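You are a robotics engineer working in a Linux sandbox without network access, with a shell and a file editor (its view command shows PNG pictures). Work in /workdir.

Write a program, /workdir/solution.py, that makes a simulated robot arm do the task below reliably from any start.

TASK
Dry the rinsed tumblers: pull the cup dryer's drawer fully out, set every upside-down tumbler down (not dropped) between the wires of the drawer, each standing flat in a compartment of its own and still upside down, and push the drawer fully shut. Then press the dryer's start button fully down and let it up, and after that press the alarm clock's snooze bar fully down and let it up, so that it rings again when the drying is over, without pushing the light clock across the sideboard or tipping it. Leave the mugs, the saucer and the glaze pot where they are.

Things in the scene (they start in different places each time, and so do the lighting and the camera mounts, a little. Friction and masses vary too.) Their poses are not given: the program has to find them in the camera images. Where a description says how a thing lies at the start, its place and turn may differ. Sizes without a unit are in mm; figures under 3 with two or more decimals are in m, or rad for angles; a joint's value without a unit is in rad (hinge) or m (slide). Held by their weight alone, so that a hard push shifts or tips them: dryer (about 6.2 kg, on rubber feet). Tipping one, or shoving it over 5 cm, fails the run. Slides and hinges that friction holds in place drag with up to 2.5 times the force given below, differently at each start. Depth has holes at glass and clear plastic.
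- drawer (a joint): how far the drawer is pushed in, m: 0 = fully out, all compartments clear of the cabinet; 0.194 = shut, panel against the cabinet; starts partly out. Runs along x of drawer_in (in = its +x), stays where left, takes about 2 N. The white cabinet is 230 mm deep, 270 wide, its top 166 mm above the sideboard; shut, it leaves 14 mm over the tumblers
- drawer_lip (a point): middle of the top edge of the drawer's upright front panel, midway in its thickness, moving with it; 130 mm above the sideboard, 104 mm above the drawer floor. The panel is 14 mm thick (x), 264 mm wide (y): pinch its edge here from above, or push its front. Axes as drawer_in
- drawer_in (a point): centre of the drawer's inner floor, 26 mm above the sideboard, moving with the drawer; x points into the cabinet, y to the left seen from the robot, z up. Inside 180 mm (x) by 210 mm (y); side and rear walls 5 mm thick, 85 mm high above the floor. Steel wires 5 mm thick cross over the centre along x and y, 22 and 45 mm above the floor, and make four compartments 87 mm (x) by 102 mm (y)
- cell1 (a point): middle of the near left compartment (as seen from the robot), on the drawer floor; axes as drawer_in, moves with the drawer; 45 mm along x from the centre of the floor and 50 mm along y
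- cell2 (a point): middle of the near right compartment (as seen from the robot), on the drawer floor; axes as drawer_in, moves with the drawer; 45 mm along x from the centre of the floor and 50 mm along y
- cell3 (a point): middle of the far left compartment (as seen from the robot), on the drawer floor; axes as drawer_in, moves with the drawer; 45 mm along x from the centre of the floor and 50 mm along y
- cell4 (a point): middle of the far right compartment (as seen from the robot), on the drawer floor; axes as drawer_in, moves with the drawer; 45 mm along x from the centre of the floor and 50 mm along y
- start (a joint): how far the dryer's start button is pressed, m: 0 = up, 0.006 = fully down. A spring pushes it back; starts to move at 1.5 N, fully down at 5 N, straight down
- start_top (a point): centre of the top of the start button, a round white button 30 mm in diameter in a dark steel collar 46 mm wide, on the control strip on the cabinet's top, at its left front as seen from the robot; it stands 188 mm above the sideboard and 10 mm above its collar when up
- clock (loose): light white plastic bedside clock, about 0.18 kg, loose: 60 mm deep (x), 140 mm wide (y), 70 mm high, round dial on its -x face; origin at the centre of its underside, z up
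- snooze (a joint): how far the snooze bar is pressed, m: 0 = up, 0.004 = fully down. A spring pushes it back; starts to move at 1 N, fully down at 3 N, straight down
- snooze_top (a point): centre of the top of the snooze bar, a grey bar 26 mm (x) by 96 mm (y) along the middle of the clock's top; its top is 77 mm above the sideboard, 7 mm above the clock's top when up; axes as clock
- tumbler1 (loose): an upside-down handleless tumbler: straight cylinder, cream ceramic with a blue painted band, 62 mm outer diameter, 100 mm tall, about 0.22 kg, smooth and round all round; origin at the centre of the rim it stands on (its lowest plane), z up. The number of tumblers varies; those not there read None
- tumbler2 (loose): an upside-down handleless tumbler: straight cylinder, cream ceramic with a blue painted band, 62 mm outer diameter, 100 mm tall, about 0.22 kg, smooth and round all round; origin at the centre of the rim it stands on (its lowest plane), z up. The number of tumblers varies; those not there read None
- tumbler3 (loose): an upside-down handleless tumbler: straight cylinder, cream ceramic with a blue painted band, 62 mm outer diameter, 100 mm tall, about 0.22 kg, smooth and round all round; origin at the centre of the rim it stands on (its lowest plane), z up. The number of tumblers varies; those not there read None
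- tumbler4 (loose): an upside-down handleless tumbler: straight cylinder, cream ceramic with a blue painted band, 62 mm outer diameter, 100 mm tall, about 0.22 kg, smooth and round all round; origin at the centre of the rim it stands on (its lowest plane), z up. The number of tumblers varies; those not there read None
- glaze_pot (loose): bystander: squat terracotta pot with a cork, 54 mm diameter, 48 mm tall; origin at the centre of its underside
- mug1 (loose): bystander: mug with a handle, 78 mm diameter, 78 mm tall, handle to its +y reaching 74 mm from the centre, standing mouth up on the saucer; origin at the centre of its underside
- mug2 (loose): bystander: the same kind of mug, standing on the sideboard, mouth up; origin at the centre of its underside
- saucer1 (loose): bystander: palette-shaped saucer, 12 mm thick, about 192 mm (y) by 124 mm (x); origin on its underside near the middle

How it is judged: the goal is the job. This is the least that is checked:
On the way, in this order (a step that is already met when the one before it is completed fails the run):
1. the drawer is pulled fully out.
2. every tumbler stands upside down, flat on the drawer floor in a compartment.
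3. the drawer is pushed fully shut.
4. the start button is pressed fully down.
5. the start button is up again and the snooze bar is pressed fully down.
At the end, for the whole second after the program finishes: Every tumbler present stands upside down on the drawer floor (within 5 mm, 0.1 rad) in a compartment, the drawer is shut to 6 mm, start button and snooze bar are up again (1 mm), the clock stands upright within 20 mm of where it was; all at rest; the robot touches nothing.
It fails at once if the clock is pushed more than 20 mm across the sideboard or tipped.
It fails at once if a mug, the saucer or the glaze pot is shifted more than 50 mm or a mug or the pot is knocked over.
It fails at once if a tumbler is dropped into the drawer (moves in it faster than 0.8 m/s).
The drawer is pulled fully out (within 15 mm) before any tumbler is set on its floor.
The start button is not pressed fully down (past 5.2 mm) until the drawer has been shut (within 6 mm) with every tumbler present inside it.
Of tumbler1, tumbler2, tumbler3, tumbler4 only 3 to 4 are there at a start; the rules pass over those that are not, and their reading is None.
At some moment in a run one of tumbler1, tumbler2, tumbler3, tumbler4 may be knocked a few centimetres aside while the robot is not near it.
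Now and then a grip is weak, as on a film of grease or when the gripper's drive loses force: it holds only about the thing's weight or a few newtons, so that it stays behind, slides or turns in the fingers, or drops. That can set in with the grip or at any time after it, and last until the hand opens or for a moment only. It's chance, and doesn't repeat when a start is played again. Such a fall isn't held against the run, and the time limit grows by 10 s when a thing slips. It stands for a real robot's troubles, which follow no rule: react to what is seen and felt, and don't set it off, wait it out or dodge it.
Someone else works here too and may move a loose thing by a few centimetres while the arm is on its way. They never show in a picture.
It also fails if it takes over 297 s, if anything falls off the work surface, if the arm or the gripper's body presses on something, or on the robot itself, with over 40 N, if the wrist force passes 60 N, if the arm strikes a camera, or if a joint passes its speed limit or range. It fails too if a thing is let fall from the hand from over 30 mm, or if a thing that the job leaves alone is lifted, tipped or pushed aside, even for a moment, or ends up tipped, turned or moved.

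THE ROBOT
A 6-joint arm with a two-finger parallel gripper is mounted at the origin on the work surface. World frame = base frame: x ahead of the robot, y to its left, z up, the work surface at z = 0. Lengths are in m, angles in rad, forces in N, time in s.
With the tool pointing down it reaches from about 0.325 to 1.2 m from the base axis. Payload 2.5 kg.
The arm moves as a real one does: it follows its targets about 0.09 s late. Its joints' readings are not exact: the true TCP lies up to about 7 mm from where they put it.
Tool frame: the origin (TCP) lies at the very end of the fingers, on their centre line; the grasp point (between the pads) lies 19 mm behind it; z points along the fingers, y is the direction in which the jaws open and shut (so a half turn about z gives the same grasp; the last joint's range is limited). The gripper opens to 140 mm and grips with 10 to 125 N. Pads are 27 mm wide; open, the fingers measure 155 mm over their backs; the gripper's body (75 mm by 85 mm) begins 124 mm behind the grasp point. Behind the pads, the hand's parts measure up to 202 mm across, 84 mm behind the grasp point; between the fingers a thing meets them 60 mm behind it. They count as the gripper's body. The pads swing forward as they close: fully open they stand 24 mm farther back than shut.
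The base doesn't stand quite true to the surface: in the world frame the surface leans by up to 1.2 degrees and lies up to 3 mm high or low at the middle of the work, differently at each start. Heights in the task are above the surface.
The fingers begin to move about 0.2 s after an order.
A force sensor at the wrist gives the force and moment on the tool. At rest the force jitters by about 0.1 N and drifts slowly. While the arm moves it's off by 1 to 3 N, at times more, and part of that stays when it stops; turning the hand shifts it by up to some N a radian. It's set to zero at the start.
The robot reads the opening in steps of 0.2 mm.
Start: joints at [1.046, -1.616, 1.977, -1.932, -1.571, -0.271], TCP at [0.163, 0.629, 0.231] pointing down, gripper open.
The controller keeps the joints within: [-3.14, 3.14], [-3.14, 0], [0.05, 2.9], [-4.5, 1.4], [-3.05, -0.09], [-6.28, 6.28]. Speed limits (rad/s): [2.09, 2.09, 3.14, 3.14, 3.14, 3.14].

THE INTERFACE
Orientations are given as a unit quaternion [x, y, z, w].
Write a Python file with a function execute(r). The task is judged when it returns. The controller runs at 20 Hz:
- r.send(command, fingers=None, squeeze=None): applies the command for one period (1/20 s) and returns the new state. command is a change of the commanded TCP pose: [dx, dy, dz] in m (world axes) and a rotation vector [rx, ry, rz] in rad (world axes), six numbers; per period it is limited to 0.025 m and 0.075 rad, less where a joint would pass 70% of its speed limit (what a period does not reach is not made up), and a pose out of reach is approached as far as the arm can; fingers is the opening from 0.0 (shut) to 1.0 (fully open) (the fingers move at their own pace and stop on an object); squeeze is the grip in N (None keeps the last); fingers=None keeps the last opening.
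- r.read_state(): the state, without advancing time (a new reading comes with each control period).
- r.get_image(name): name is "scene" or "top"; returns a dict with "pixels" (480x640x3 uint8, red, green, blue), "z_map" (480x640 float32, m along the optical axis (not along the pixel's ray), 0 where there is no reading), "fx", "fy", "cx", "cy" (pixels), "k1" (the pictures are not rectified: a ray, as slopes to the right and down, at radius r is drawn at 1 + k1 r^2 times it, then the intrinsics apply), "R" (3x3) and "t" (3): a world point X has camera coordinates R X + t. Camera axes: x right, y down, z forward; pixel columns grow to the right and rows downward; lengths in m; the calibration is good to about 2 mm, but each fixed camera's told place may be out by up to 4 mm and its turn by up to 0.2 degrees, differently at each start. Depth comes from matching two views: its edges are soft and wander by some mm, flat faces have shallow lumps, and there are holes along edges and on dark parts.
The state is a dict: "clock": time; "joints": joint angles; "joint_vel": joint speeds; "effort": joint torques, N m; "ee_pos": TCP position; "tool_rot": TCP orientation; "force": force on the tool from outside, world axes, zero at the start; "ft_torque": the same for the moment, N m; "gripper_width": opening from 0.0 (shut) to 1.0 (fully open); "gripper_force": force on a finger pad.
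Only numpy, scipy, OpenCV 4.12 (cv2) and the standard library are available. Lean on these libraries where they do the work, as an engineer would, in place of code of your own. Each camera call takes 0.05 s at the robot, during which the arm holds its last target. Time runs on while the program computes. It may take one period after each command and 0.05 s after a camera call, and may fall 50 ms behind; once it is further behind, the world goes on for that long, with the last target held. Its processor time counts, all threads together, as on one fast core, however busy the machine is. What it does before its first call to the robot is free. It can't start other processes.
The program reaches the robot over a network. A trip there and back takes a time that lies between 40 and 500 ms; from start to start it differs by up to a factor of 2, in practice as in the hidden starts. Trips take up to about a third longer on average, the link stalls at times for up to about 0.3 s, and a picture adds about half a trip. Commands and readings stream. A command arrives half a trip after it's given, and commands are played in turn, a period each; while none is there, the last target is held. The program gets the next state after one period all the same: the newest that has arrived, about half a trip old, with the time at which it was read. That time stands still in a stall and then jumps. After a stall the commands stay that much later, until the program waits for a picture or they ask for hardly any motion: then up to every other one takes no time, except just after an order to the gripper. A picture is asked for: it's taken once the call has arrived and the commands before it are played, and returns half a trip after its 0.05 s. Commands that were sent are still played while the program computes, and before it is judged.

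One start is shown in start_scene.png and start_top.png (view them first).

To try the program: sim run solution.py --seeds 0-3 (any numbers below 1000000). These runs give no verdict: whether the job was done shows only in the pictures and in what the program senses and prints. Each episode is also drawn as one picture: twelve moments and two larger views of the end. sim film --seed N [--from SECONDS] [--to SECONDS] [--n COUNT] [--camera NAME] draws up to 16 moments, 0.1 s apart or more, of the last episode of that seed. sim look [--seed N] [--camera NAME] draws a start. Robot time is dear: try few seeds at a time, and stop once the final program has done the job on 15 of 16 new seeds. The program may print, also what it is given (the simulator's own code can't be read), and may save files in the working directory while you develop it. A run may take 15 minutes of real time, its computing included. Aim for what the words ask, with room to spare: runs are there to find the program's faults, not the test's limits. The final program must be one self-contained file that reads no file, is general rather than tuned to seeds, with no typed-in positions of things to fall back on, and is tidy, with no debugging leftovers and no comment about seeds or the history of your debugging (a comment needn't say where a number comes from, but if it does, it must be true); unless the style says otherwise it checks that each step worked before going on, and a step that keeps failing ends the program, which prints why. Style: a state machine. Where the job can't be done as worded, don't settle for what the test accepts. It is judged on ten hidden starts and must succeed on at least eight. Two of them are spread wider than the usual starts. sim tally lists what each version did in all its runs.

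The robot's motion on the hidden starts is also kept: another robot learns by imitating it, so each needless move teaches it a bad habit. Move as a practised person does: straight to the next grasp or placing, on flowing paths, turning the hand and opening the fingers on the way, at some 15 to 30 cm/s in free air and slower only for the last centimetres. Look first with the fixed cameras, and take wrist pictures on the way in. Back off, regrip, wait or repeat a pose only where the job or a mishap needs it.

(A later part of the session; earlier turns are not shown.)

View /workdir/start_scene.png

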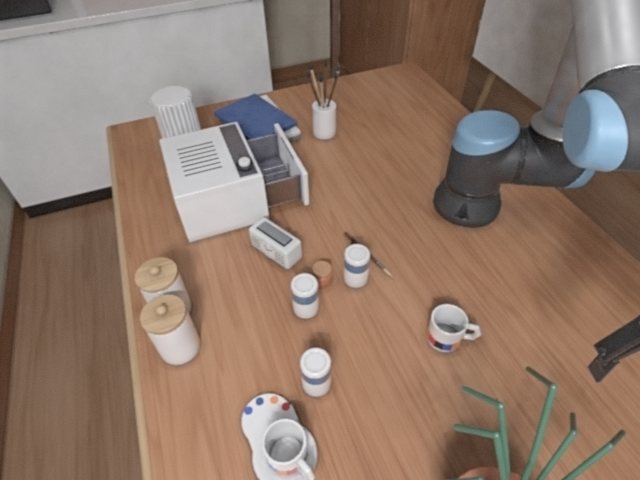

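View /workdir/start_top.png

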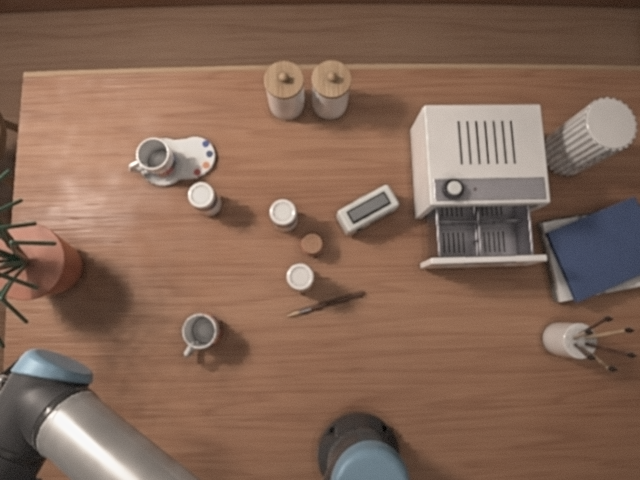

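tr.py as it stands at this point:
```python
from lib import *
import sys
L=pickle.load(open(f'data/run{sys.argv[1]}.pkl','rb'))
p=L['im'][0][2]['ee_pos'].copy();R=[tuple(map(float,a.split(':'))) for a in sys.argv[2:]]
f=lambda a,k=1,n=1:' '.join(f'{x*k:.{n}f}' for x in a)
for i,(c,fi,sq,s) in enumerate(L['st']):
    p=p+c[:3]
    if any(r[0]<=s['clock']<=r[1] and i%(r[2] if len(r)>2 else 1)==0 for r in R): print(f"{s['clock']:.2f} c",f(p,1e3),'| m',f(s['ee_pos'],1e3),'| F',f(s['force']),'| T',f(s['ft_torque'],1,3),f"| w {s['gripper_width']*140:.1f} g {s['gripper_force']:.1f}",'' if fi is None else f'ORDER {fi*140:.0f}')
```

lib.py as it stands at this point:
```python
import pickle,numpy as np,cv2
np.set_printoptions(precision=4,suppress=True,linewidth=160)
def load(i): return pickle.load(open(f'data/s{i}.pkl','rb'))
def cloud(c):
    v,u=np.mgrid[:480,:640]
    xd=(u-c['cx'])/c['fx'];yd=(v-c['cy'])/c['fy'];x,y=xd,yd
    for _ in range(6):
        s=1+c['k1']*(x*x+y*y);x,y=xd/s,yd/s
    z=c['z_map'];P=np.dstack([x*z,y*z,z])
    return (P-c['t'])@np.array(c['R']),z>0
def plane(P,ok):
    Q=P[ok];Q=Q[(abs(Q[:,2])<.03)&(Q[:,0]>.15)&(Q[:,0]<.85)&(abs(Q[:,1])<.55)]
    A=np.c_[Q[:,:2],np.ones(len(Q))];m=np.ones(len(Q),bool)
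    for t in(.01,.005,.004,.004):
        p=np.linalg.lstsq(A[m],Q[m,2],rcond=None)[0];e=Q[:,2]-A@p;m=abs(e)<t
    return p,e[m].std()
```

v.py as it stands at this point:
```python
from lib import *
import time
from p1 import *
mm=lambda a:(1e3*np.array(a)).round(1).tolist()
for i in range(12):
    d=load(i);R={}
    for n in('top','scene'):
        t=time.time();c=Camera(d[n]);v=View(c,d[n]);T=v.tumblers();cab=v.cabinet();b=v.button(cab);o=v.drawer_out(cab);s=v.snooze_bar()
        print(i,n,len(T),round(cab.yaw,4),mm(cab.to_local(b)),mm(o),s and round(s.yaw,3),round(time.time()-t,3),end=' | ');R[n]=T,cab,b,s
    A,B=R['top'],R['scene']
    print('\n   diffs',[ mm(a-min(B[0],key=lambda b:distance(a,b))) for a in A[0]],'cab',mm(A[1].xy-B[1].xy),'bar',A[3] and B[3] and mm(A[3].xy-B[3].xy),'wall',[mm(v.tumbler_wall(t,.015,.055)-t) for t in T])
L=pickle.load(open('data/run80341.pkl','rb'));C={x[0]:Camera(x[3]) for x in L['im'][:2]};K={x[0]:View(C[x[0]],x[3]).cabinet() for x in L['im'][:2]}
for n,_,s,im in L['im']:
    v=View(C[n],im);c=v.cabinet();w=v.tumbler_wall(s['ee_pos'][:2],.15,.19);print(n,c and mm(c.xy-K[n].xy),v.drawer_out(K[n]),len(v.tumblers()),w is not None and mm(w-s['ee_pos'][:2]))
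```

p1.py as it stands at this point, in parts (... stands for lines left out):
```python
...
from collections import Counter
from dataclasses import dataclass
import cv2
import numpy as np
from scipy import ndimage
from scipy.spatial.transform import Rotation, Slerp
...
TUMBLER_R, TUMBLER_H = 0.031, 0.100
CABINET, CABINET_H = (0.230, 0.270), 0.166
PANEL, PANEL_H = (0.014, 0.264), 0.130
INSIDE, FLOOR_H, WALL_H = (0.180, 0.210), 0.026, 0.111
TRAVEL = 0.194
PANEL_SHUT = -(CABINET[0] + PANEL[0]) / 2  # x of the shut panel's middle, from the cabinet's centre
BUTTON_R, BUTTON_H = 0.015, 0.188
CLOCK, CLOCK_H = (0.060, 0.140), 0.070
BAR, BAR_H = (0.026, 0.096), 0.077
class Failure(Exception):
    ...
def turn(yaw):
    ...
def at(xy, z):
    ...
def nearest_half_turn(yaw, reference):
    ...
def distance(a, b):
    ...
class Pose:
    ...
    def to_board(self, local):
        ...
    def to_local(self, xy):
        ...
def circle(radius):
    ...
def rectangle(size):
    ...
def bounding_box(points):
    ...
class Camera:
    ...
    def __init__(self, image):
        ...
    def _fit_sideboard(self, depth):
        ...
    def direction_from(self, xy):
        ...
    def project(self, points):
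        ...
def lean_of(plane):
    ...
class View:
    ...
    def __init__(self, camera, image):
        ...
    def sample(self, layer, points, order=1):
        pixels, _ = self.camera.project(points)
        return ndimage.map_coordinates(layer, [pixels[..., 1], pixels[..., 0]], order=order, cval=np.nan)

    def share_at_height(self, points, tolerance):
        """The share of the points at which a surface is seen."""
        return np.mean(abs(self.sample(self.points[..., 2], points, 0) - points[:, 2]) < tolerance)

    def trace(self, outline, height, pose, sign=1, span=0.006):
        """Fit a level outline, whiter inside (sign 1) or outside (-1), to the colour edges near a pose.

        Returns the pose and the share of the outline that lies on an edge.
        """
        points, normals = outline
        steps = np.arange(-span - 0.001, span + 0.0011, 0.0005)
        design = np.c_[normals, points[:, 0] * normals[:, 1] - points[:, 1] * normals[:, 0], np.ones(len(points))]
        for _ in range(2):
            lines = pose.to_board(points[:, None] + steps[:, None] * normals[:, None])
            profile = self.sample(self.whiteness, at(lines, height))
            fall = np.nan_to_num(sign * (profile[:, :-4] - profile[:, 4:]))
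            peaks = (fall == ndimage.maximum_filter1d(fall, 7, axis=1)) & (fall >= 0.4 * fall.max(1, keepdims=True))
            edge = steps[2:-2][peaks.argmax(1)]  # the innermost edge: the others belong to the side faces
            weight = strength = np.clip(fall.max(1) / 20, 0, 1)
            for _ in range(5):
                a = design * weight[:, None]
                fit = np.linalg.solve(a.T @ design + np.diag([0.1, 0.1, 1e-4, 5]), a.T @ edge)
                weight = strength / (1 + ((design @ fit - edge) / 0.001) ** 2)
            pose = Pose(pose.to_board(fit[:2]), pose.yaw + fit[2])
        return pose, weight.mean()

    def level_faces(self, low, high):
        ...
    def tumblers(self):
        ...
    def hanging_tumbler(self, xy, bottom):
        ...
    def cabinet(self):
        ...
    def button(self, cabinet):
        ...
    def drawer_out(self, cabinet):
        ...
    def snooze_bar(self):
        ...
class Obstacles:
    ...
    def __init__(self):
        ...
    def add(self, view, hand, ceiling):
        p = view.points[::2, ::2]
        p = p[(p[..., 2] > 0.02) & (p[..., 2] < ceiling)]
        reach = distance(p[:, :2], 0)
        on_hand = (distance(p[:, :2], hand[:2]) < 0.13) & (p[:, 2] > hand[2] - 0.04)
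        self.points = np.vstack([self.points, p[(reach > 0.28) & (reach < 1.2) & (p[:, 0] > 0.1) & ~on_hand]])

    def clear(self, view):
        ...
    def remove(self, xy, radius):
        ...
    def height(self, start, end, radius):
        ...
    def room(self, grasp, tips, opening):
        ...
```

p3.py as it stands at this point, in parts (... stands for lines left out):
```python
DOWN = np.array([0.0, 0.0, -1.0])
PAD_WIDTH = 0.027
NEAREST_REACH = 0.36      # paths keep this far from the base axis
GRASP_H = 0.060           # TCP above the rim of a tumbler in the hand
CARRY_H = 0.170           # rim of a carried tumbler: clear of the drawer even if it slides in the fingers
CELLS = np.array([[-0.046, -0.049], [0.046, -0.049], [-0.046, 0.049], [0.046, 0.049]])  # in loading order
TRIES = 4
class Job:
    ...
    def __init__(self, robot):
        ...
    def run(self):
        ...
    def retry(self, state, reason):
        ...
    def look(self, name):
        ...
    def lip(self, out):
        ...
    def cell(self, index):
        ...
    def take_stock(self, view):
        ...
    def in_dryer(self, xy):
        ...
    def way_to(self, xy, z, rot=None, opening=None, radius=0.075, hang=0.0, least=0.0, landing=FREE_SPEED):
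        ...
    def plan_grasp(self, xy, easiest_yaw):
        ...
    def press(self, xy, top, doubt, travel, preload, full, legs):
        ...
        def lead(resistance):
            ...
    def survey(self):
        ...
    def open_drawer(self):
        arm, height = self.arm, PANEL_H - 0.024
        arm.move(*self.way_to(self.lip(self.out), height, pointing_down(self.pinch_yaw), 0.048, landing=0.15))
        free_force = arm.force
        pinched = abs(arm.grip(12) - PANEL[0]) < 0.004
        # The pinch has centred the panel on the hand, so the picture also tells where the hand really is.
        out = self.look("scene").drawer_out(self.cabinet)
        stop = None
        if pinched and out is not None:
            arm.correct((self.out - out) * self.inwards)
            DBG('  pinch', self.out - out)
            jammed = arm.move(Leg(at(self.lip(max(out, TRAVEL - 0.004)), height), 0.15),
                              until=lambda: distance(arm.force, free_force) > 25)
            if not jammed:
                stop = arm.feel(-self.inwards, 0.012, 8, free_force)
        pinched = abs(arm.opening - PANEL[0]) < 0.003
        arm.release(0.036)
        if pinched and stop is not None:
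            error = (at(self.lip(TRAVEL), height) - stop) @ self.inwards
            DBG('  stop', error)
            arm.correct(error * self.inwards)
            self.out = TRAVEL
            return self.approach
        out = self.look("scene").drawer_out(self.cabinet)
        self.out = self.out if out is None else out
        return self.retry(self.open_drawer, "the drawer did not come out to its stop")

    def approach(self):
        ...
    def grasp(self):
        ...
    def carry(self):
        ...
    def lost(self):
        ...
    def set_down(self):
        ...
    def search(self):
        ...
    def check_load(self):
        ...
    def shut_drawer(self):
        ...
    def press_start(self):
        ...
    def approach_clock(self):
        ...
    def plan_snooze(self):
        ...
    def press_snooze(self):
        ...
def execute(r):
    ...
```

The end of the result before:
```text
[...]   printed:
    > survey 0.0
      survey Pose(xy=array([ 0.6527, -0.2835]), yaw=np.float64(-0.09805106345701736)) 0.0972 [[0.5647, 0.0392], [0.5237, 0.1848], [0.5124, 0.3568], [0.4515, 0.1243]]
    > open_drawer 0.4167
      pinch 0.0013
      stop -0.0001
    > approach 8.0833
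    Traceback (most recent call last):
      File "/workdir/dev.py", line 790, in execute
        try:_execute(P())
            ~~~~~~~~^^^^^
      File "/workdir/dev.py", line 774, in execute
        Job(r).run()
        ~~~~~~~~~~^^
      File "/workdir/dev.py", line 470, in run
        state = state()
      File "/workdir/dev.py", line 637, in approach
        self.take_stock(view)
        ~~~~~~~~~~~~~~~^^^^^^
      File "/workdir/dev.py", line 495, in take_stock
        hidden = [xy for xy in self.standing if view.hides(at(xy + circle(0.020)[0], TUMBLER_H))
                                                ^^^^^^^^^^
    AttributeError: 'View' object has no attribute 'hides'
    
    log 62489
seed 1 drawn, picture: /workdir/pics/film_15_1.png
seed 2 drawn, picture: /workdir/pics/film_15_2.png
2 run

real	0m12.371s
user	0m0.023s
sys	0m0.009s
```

```bash
cd /workdir; python3 - <<'E'
s=open('p1.py').read()
s=s.replace('''    def trace(''','''    def hides(self, points):
        """Whether something well in front of the points, or a lack of depth, covers part of them."""
        return np.mean(self.sample(self.depth, points, 0) > self.camera.project(points)[1] - 0.025) < 0.85

    def trace(''')
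open('p1.py','w').write(s)
E
sed -i 's/feel(-self.inwards, 0.012/feel(-self.inwards, 0.016/' p3.py
cat p1.py p2.py p3.py log.py > dev.py; python3 -m pyflakes dev.py 2>&1|head -5; time sim run dev.py --seeds 1
```

```text
seed 1: ran (61.83 s, 0.72 s of it while the program computed)
  peaks (forces smoothed over 0.04 s; joint_speed as a share of its limit): {'wrist_N': 24.55, 'joint_speed': 0.41}; upsets: ['tumbler3 knocked at 37.6 s']
  printed:
    > survey 0.0
      survey Pose(xy=array([ 0.6903, -0.1834]), yaw=np.float64(0.10814505709701833)) 0.1136 [[0.6965, 0.1738], [0.4956, 0.3231], [0.4758, 0.0359], [0.3945, 0.3345]]
    > open_drawer 0.4167
      pinch -0.0069
      stop 0.0047
    > approach 8.775
      stock [[0.6967, 0.1742], [0.4949, 0.3235], [0.4753, 0.0353], [0.3949, 0.3356]] 0 [0 0 0 0] 0.1964
    > grasp 11.475
      grasp [0.3949 0.3356] 0.0 0.1 0.0281
    > carry 13.1833
      stock [[0.6966, 0.174], [0.495, 0.3235], [0.4753, 0.0351]] 0 [0 0 0 0] 0.1964
      hang 0.0003 0.0115 0.0039
    > set_down 16.5083
      contact [ 0.4317 -0.2606  0.0883] 0.086
    > approach 18.6083
      stock [[0.6965, 0.1741], [0.4953, 0.3237], [0.4753, 0.035]] 0 [1 0 0 0] None
    > grasp 20.4917
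      grasp [0.4753 0.035 ] 0.6981 0.1 0.0198
    > carry 22.1583
      stock [[0.6966, 0.1741], [0.495, 0.3235]] 0 [1 0 0 0] 0.1963
      hang 0.0005 0.0025 0.0073
    > set_down 24.45
      contact [ 0.523  -0.2508  0.0882] 0.0872
    > approach 26.7667
      stock [[0.6968, 0.1741], [0.4949, 0.3236]] 0 [1 1 0 0] 0.1964
    > grasp 29.6917
      grasp [0.6968 0.1741] 1.3963 0.1 0.0139
    > carry 31.3583
      stock [[0.4953, 0.3237]] 0 [1 1 0 0] 0.1956
      hang 0.0031 0.0 0.0078
    > set_down 34.2333
      contact [ 0.4184 -0.1635  0.0876] 0.0877
    > approach 36.825
      stock [[0.4953, 0.3237]] 0 [1 1 1 0] 0.1961
    > grasp 39.3083
      grasp [0.4953 0.3237] 0.8727 0.1 0.0112
    > carry 41.0417
      stock [] 0 [1 1 1 0] 0.1959
      hang 0.0038 -0.0 -0.0001
    > set_down 43.95
      contact [ 0.5091 -0.1537  0.0878] 0.0877
    > approach 46.5083
    > check_load 46.5083
      stock [] 0 [1 1 1 1] 0.1963
    > shut_drawer 48.3083
      shut -0.0017
    > press_start 52.2583
      press [ 0.5986 -0.1082  0.1923] 0.182
    > approach_clock 55.3167
    > press_snooze 57.2667
      press [0.5284 0.1563 0.0715] 0.073
    Done.
    log 79816
seed 1 drawn, picture: /workdir/pics/film_16_1.png
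1 run

real	1m14.109s
user	0m0.024s
sys	0m0.008s
```

View /workdir/pics/film_16_1.png

```bash
cd /workdir; python3 tr.py 79816 17.5:18.7:2 50.5:52.6:2 53.3:55.8:2 58:61:2; cat > mon.py <<'E'
from lib import *
import sys
L=pickle.load(open(f'data/run{sys.argv[1]}.pkl','rb'))
print([(k,x[0],round(x[2]['clock'],1)) for k,x in enumerate(L['im'])])
I=[L['im'][int(k)][3]['pixels'][...,::-1] for k in sys.argv[2:]]
while len(I)%3: I.append(I[0]*0)
cv2.imwrite('a.png',np.vstack([np.hstack(I[i:i+3]) for i in range(0,len(I),3)]))
E
python3 mon.py 79816 3 4 6 8 9 11
```

View /workdir/a.png

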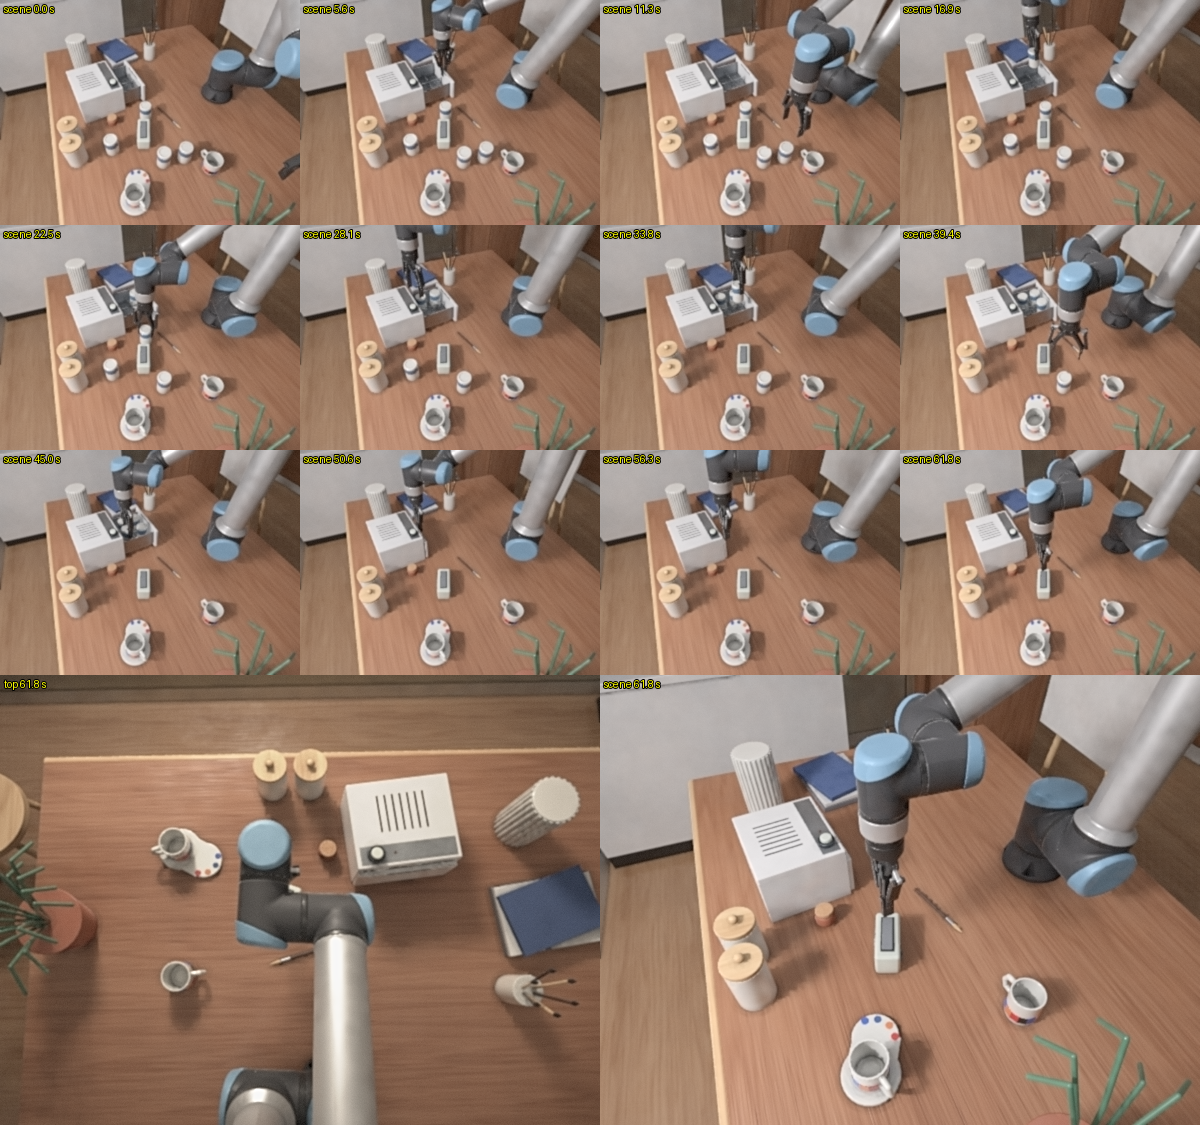

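```text
17.57 c 436.7 -272.0 85.1 | m 436.7 -271.9 97.7 | F -0.1 0.9 -3.0 | T -0.017 -0.036 -0.021 | w 61.5 g 15.6 
17.66 c 436.7 -272.0 85.1 | m 436.4 -271.7 88.5 | F -0.4 0.8 -3.7 | T -0.032 -0.043 -0.014 | w 61.5 g 15.6 
17.77 c 436.7 -272.0 84.8 | m 436.4 -271.7 85.0 | F -0.2 0.8 -2.3 | T -0.024 -0.033 -0.004 | w 61.5 g 15.6 
17.86 c 436.7 -272.0 84.1 | m 436.5 -271.8 84.8 | F 0.2 1.1 -1.6 | T -0.052 -0.035 -0.010 | w 61.5 g 15.6 
17.96 c 436.7 -272.0 83.6 | m 436.6 -271.9 84.5 | F -0.0 1.0 -2.1 | T -0.035 -0.044 -0.019 | w 61.5 g 15.6 
18.05 c 436.6 -272.0 83.1 | m 436.5 -271.9 83.9 | F 0.0 0.9 -1.8 | T -0.042 -0.028 -0.011 | w 61.5 g 15.6 
18.16 c 436.6 -272.0 82.6 | m 436.6 -271.9 83.4 | F -0.1 1.2 1.2 | T 0.179 0.064 -0.026 | w 61.5 g 15.8 
18.26 c 436.6 -272.0 83.4 | m 436.8 -272.2 83.3 | F -0.4 2.1 6.3 | T 0.404 0.286 -0.026 | w 61.5 g 16.2 ORDER 76
18.37 c 436.6 -272.0 83.4 | m 436.8 -272.2 83.4 | F 0.2 -0.0 1.2 | T -0.339 0.016 0.012 | w 61.5 g 15.8 
18.46 c 436.6 -272.0 83.4 | m 436.7 -272.1 83.5 | F 0.1 0.1 0.1 | T -0.187 -0.088 0.000 | w 61.5 g 15.7 
18.55 c 436.6 -272.0 83.4 | m 436.6 -272.1 83.4 | F -0.1 0.8 0.2 | T 0.000 -0.004 -0.014 | w 67.4 g 0.0 
50.57 c 550.3 -212.9 98.4 | m 549.2 -212.9 98.3 | F -3.4 1.7 2.9 | T 0.357 1.046 0.001 | w -0.0 g 1.6 
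50.66 c 550.7 -212.9 98.3 | m 549.7 -212.9 98.3 | F -3.3 1.8 2.7 | T 0.367 1.029 -0.009 | w -0.0 g 1.6 
50.77 c 551.1 -212.9 98.3 | m 550.1 -212.8 98.3 | F -3.3 1.6 2.6 | T 0.374 1.023 0.008 | w -0.0 g 1.6 
50.85 c 551.5 -212.8 98.3 | m 550.4 -212.8 98.2 | F -3.0 1.9 2.6 | T 0.367 1.039 -0.004 | w -0.0 g 1.6 
50.96 c 551.9 -212.8 98.3 | m 550.9 -212.8 98.2 | F -3.2 1.9 2.7 | T 0.368 1.034 -0.007 | w -0.0 g 1.6 
51.07 c 552.3 -212.7 98.3 | m 551.3 -212.7 98.2 | F -3.2 2.1 2.5 | T 0.399 1.032 -0.010 | w -0.0 g 1.6 
51.15 c 552.7 -212.7 98.3 | m 551.7 -212.7 98.2 | F -3.4 1.8 2.4 | T 0.376 1.028 -0.018 | w -0.0 g 1.6 
51.26 c 553.1 -212.6 98.3 | m 552.1 -212.6 98.2 | F -3.4 2.0 2.2 | T 0.381 1.038 -0.019 | w -0.0 g 1.6 
51.37 c 553.5 -212.6 98.3 | m 552.5 -212.6 98.2 | F -3.2 1.8 2.4 | T 0.388 1.030 -0.004 | w -0.0 g 1.6 
51.46 c 553.9 -212.6 98.3 | m 552.9 -212.5 98.2 | F -3.2 2.3 2.2 | T 0.410 1.023 -0.010 | w -0.0 g 1.6 
51.57 c 554.3 -212.5 98.3 | m 553.3 -212.5 98.2 | F -3.3 1.8 2.3 | T 0.379 1.025 -0.010 | w -0.0 g 1.6 
51.67 c 554.7 -212.5 98.3 | m 553.7 -212.4 98.2 | F -3.6 2.1 2.3 | T 0.395 1.038 -0.009 | w -0.0 g 1.6 
51.77 c 555.1 -212.4 98.3 | m 554.1 -212.4 98.2 | F -3.3 2.0 2.2 | T 0.380 1.040 -0.009 | w -0.0 g 1.6 
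51.86 c 555.5 -212.4 98.3 | m 554.5 -212.3 98.2 | F -3.4 1.9 2.5 | T 0.393 1.037 -0.008 | w -0.0 g 1.6 
51.97 c 555.9 -212.3 98.3 | m 555.0 -212.3 98.2 | F -3.4 2.1 2.6 | T 0.417 1.034 0.001 | w -0.0 g 1.6 
52.07 c 556.3 -212.3 98.3 | m 555.4 -212.3 98.2 | F -3.4 1.6 2.3 | T 0.402 1.045 -0.014 | w -0.0 g 1.6 
52.16 c 556.7 -212.2 98.3 | m 555.5 -212.2 98.1 | F -9.4 2.5 7.4 | T 0.509 3.054 -0.002 | w -0.0 g 4.7 
52.26 c 555.6 -212.4 98.3 | m 555.7 -212.2 98.1 | F -15.7 2.4 12.4 | T 0.649 5.137 0.037 | w 0.0 g 7.8 
52.37 c 555.0 -212.4 102.1 | m 555.7 -212.3 98.1 | F -18.9 3.0 15.3 | T 0.800 6.258 0.051 | w 0.0 g 9.6 
52.46 c 553.3 -212.7 113.5 | m 555.3 -212.2 98.5 | F -0.8 0.6 -1.2 | T -0.063 0.180 -0.010 | w -0.0 g 0.3 
52.56 c 550.4 -213.1 132.5 | m 554.6 -212.3 103.0 | F 0.6 0.6 -0.7 | T -0.019 -0.094 -0.013 | w -0.0 g 0.0 
53.37 c 595.1 -136.6 215.7 | m 570.3 -170.9 216.2 | F -0.8 0.3 0.1 | T -0.037 -0.028 -0.004 | w -0.0 g 0.0 
53.45 c 602.0 -127.1 211.8 | m 582.6 -153.9 216.0 | F 0.3 1.2 1.1 | T 0.101 -0.129 -0.013 | w 0.0 g 0.0 
53.57 c 605.1 -122.6 202.3 | m 595.8 -135.8 215.1 | F 1.4 2.0 0.7 | T 0.156 -0.142 -0.003 | w 0.0 g 0.0 
53.66 c 605.4 -122.0 194.6 | m 602.0 -127.4 211.1 | F 0.9 1.6 1.0 | T 0.114 -0.113 -0.012 | w -0.0 g 0.0 
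53.75 c 605.4 -122.0 193.6 | m 604.9 -123.2 202.9 | F 0.1 1.7 0.1 | T 0.082 -0.119 -0.010 | w -0.0 g 0.0 
53.86 c 605.4 -122.0 193.6 | m 605.2 -121.9 195.0 | F 0.3 0.6 -1.0 | T -0.013 -0.049 -0.013 | w -0.0 g 0.0 
53.97 c 605.4 -122.0 193.6 | m 605.2 -121.9 193.5 | F 0.1 0.6 0.1 | T -0.010 -0.031 -0.001 | w -0.0 g 0.0 
54.06 c 605.4 -122.0 191.9 | m 605.4 -122.0 193.6 | F 0.1 0.5 0.2 | T -0.003 -0.042 -0.029 | w -0.0 g 0.0 
54.16 c 605.3 -122.0 189.4 | m 605.4 -122.0 193.6 | F -0.1 0.4 0.5 | T -0.024 -0.034 -0.001 | w -0.0 g 0.0 
54.27 c 605.3 -122.0 187.7 | m 605.4 -122.1 191.6 | F 0.0 0.9 0.1 | T -0.016 -0.045 -0.014 | w -0.0 g 0.0 
54.37 c 605.3 -122.0 186.2 | m 605.4 -122.1 189.4 | F -0.6 0.6 2.3 | T -0.013 0.137 0.001 | w 0.0 g 1.2 
54.46 c 605.3 -122.0 185.4 | m 605.4 -122.1 187.8 | F -1.2 0.7 3.3 | T 0.025 0.343 -0.008 | w 0.0 g 1.6 
54.56 c 605.2 -122.0 185.0 | m 605.4 -122.1 186.4 | F -1.5 0.8 4.0 | T 0.004 0.459 -0.012 | w 0.0 g 2.0 
54.65 c 605.2 -122.0 184.7 | m 605.4 -122.1 185.7 | F -1.6 0.5 4.6 | T 0.020 0.553 -0.009 | w 0.0 g 2.2 
54.77 c 605.2 -122.0 184.7 | m 605.4 -122.1 185.2 | F -1.5 0.7 4.6 | T 0.037 0.621 -0.015 | w 0.0 g 2.4 
54.87 c 605.2 -122.0 184.6 | m 605.4 -122.1 185.1 | F -2.2 0.6 5.8 | T 0.074 0.822 -0.002 | w 0.0 g 2.8 
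54.97 c 605.2 -122.0 184.5 | m 605.4 -122.1 185.0 | F -2.7 1.1 6.4 | T 0.153 1.027 -0.021 | w 0.0 g 3.3 
55.06 c 605.2 -122.0 184.4 | m 605.4 -122.2 185.0 | F -3.5 1.5 8.2 | T 0.253 1.291 0.005 | w 0.0 g 4.0 
55.15 c 605.2 -122.0 185.0 | m 605.4 -122.2 185.0 | F -4.1 1.7 9.3 | T 0.352 1.551 -0.016 | w 0.0 g 4.6 
55.25 c 605.2 -122.0 185.0 | m 605.4 -122.2 184.9 | F -4.9 2.1 10.3 | T 0.412 1.749 -0.011 | w 0.0 g 5.1 
55.36 c 605.3 -122.0 185.9 | m 605.4 -122.1 185.2 | F -1.8 0.8 4.9 | T 0.019 0.724 -0.000 | w 0.0 g 2.4 
55.45 c 605.2 -121.5 193.7 | m 605.4 -122.1 185.3 | F -1.7 0.8 4.5 | T 0.006 0.650 -0.009 | w 0.0 g 2.3 
55.55 c 604.1 -117.7 208.2 | m 605.3 -122.0 186.7 | F 0.2 0.2 3.2 | T -0.237 0.058 -0.012 | w 0.0 g 1.9 
55.67 c 601.2 -108.3 220.0 | m 604.9 -120.9 195.9 | F -0.0 0.1 -0.8 | T -0.138 -0.075 -0.023 | w 0.0 g 0.0 
55.75 c 596.0 -92.8 226.4 | m 603.9 -117.3 207.2 | F -0.5 -0.6 0.4 | T -0.138 -0.070 -0.022 | w 0.0 g 0.0 
58.07 c 533.4 142.6 88.6 | m 533.1 142.6 88.8 | F -0.2 0.7 -0.4 | T -0.011 -0.047 -0.019 | w 0.0 g 0.0 
58.17 c 533.4 142.6 88.6 | m 533.3 142.6 88.5 | F 0.1 0.7 0.3 | T -0.024 -0.036 -0.002 | w 0.0 g 0.0 
58.27 c 533.4 142.6 86.4 | m 533.4 142.6 88.6 | F -0.1 0.7 0.1 | T -0.009 -0.027 -0.025 | w 0.0 g 0.0 
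58.37 c 533.4 142.6 85.0 | m 533.5 142.6 88.2 | F 0.1 0.8 0.9 | T -0.005 -0.062 0.022 | w 0.0 g 0.0 
58.47 c 533.4 142.6 84.0 | m 533.4 142.6 86.4 | F -0.3 0.4 0.2 | T 0.002 -0.027 0.013 | w 0.0 g 0.0 
58.57 c 533.3 142.6 82.6 | m 533.3 142.6 85.0 | F 0.2 0.5 0.2 | T -0.008 -0.051 -0.004 | w 0.0 g 0.0 
58.67 c 533.3 142.6 81.2 | m 533.4 142.6 83.8 | F 0.2 0.5 0.6 | T -0.020 -0.031 -0.014 | w 0.0 g 0.0 
58.77 c 533.3 142.6 79.9 | m 533.3 142.6 82.5 | F 0.5 0.7 -0.0 | T -0.007 -0.055 0.006 | w 0.0 g 0.0 
58.88 c 533.3 142.6 78.5 | m 533.3 142.6 81.0 | F 0.3 0.7 0.2 | T -0.023 -0.040 -0.021 | w 0.0 g 0.0 
58.97 c 533.3 142.6 77.1 | m 533.3 142.6 79.8 | F -0.5 0.9 1.2 | T -0.022 0.128 -0.015 | w 0.0 g 0.5 
59.07 c 533.2 142.6 76.6 | m 533.3 142.6 78.5 | F -0.9 0.3 1.6 | T -0.054 0.233 -0.025 | w 0.0 g 0.9 
59.17 c 533.2 142.6 76.2 | m 533.3 142.6 77.2 | F -0.8 0.6 2.4 | T -0.070 0.239 0.007 | w 0.0 g 1.2 
59.27 c 533.2 142.6 76.2 | m 533.3 142.6 76.7 | F -1.4 0.6 2.8 | T -0.083 0.354 -0.012 | w 0.0 g 1.3 
59.37 c 533.2 142.6 76.0 | m 533.3 142.6 76.3 | F -1.3 0.4 2.9 | T -0.076 0.377 -0.012 | w 0.0 g 1.4 
59.47 c 533.2 142.6 75.8 | m 533.3 142.6 76.3 | F -1.0 0.4 2.9 | T -0.085 0.438 -0.027 | w 0.0 g 1.4 
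59.57 c 533.2 142.6 75.7 | m 533.3 142.6 76.1 | F -2.0 0.3 5.4 | T -0.092 0.757 -0.014 | w 0.0 g 2.6 
59.66 c 533.2 142.6 76.1 | m 533.4 142.6 76.1 | F -2.8 0.4 7.0 | T -0.141 0.989 -0.003 | w 0.0 g 3.5 
59.77 c 533.2 142.6 76.1 | m 533.5 142.6 76.0 | F -2.8 0.4 8.7 | T -0.116 1.038 -0.023 | w 0.0 g 4.2 
59.87 c 533.3 142.6 77.1 | m 533.5 142.6 76.2 | F 0.0 0.7 2.7 | T -0.052 0.083 -0.029 | w 0.0 g 1.4 
59.97 c 533.4 142.6 84.3 | m 533.5 142.6 76.3 | F 0.3 0.6 2.4 | T -0.030 -0.078 -0.019 | w 0.0 g 1.4 
60.06 c 533.6 142.5 98.8 | m 533.4 142.6 77.7 | F 1.2 0.3 1.1 | T 0.037 -0.515 -0.009 | w 0.0 g 1.0 
60.17 c 533.9 142.5 118.9 | m 533.1 142.6 85.4 | F -0.5 0.2 -1.4 | T 0.005 -0.028 0.006 | w 0.0 g 0.0 
60.26 c 534.2 142.5 133.4 | m 533.3 142.5 98.6 | F -0.0 0.8 -0.5 | T -0.004 -0.031 -0.010 | w 0.0 g 0.0 
60.37 c 534.3 142.5 140.6 | m 534.0 142.5 119.0 | F 0.6 0.3 0.9 | T -0.010 -0.038 -0.005 | w 0.0 g 0.0 
[(0, 'top', 0.1), (1, 'scene', 0.3), (2, 'scene', 4.9), (3, 'scene', 11.5), (4, 'scene', 16.5), (5, 'scene', 20.5), (6, 'scene', 24.4), (7, 'scene', 29.7), (8, 'scene', 34.2), (9, 'scene', 39.3), (10, 'scene', 44.0), (11, 'scene', 48.3), (12, 'scene', 57.3)]
```

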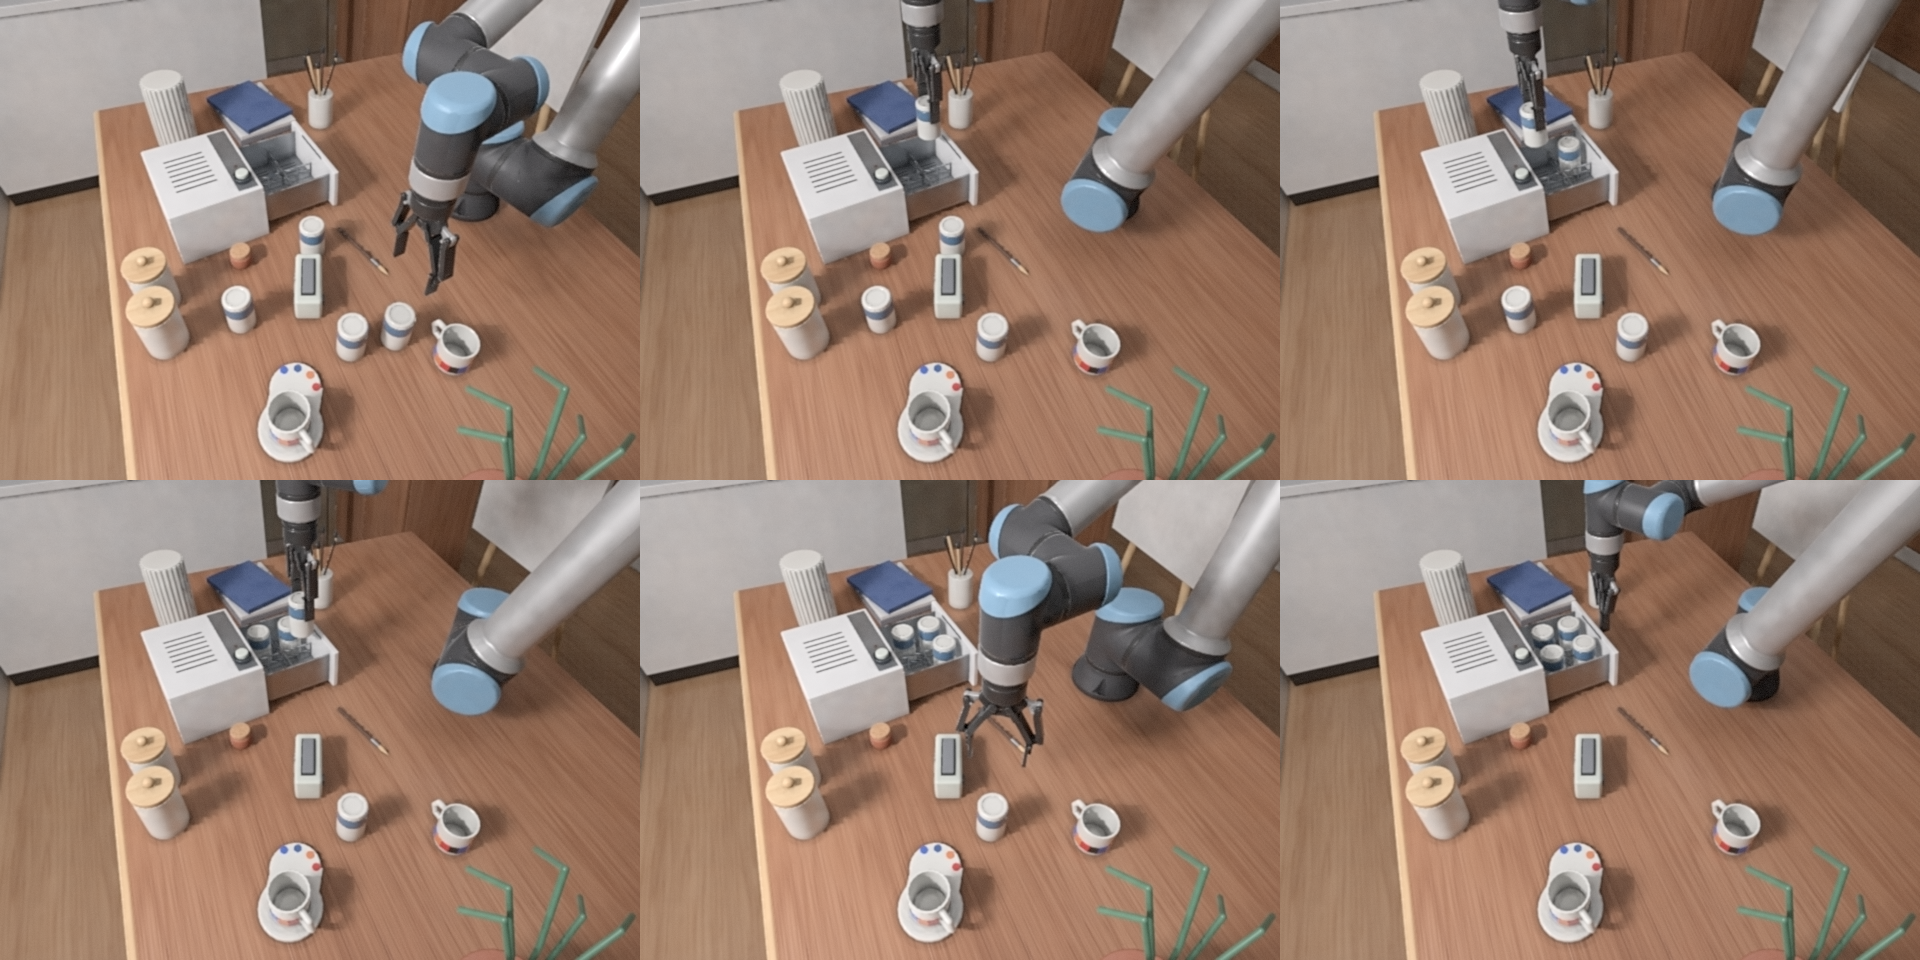

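```bash
cd /workdir; python3 - <<'E'
s=open('p1.py').read()
s=s.replace('''        p = view.points[::2, ::2]
        p = p[(p[..., 2] > 0.02) & (p[..., 2] < ceiling)]
''','''        # Soft edges trail a skirt of false points behind each thing: drop whatever lies just behind a nearer surface.
        nearest = cv2.erode(np.nan_to_num(view.depth, nan=9.0), np.ones((5, 5), np.uint8))
        p, solid = view.points[::2, ::2], (view.depth - nearest < 0.018)[::2, ::2]
        p = p[solid & (p[..., 2] > 0.02) & (p[..., 2] < ceiling)]
''')
open('p1.py','w').write(s)
E
cat > v.py <<'E'
from lib import *
from p1 import *
P=[];o=[]
for i in range(12):
    d=load(i);C={n:Camera(d[n]) for n in('top','scene')};V={n:View(C[n],d[n]) for n in C}
    P.append((C['top'].plane+C['scene'].plane)/2)
    T=V['top'].tumblers();C['scene'].place[:2]+=np.mean([a-b for a in T for b in V['scene'].tumblers() if distance(a,b)<.03],0);V['scene']=View(C['scene'],d['scene'])
    O=Obstacles()
    for v in V.values():O.add(v,d['s']['ee_pos'],.32)
    print(i,len(O.points),[[int(min(O.room(Pose(t,y),.06,.1),.099)*1e3) for y in np.radians([0,45,90,135])] for t in T])
    if i in(0,1,2,7):
        im=np.zeros((500,950,3),'u1');p=O.points[np.argsort(O.points[:,2])]
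        col=cv2.applyColorMap(np.uint8(np.clip(p[:,2]/.2,0,1)*255)[:,None],cv2.COLORMAP_TURBO)[:,0]
        for q,c in zip(p,col):cv2.circle(im,(int((.75-q[1])*750),int((.92-q[0])*750)),1,c.tolist(),-1)
        for t in T:cv2.circle(im,(int((.75-t[1])*750),int((.92-t[0])*750)),30,(255,255,255))
        o.append(im)
cv2.imwrite('a.png',np.vstack([np.hstack(o[:2]),np.hstack(o[2:])]))
P=np.array(P);print(np.linalg.lstsq(P[:,:2],-P[:,2],rcond=None)[0],P@[.55,.1,1])
E
python3 v.py
```

View /workdir/a.png

```text
0 17864 [[63, 43, 18, 28], [40, 64, 38, 19], [64, 43, 54, 88], [27, 0, 0, 36]]
1 18132 [[28, 59, 93, 52], [8, 36, 39, 23], [37, 5, 0, 33], [5, 34, 44, 16]]
2 16475 [[39, 17, 0, 7], [23, 4, 25, 53], [52, 66, 81, 64], [17, 0, 26, 43]]
3 16752 [[15, 8, 34, 26], [68, 70, 55, 46], [12, 45, 29, 2]]
4 16429 [[99, 79, 81, 99], [82, 76, 99, 99], [46, 73, 37, 28]]
5 17833 [[8, 5, 22, 46], [16, 43, 52, 33], [19, 12, 30, 2], [12, 38, 57, 22]]
6 17017 [[44, 73, 76, 41], [41, 75, 46, 30], [39, 49, 78, 43]]
7 17819 [[19, 47, 23, 2], [20, 19, 26, 3], [32, 18, 34, 63], [62, 55, 50, 79]]
8 17583 [[76, 39, 32, 60], [53, 58, 96, 83], [30, 24, 42, 20], [24, 61, 61, 27]]
9 17391 [[79, 57, 49, 66], [60, 29, 26, 27], [18, 40, 26, 27], [83, 35, 38, 67]]
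10 17021 [[46, 33, 51, 78], [36, 32, 2, 3], [74, 74, 40, 38]]
11 16552 [[99, 87, 75, 87], [21, 25, 19, 16], [82, 49, 42, 55], [55, 79, 84, 63]]
[0.5305 0.0156] [ 0.0048 -0.0061 -0.0013 -0.0007  0.0001  0.0001  0.0036  0.002  -0.0004 -0.0016 -0.0006 -0.0042]
```

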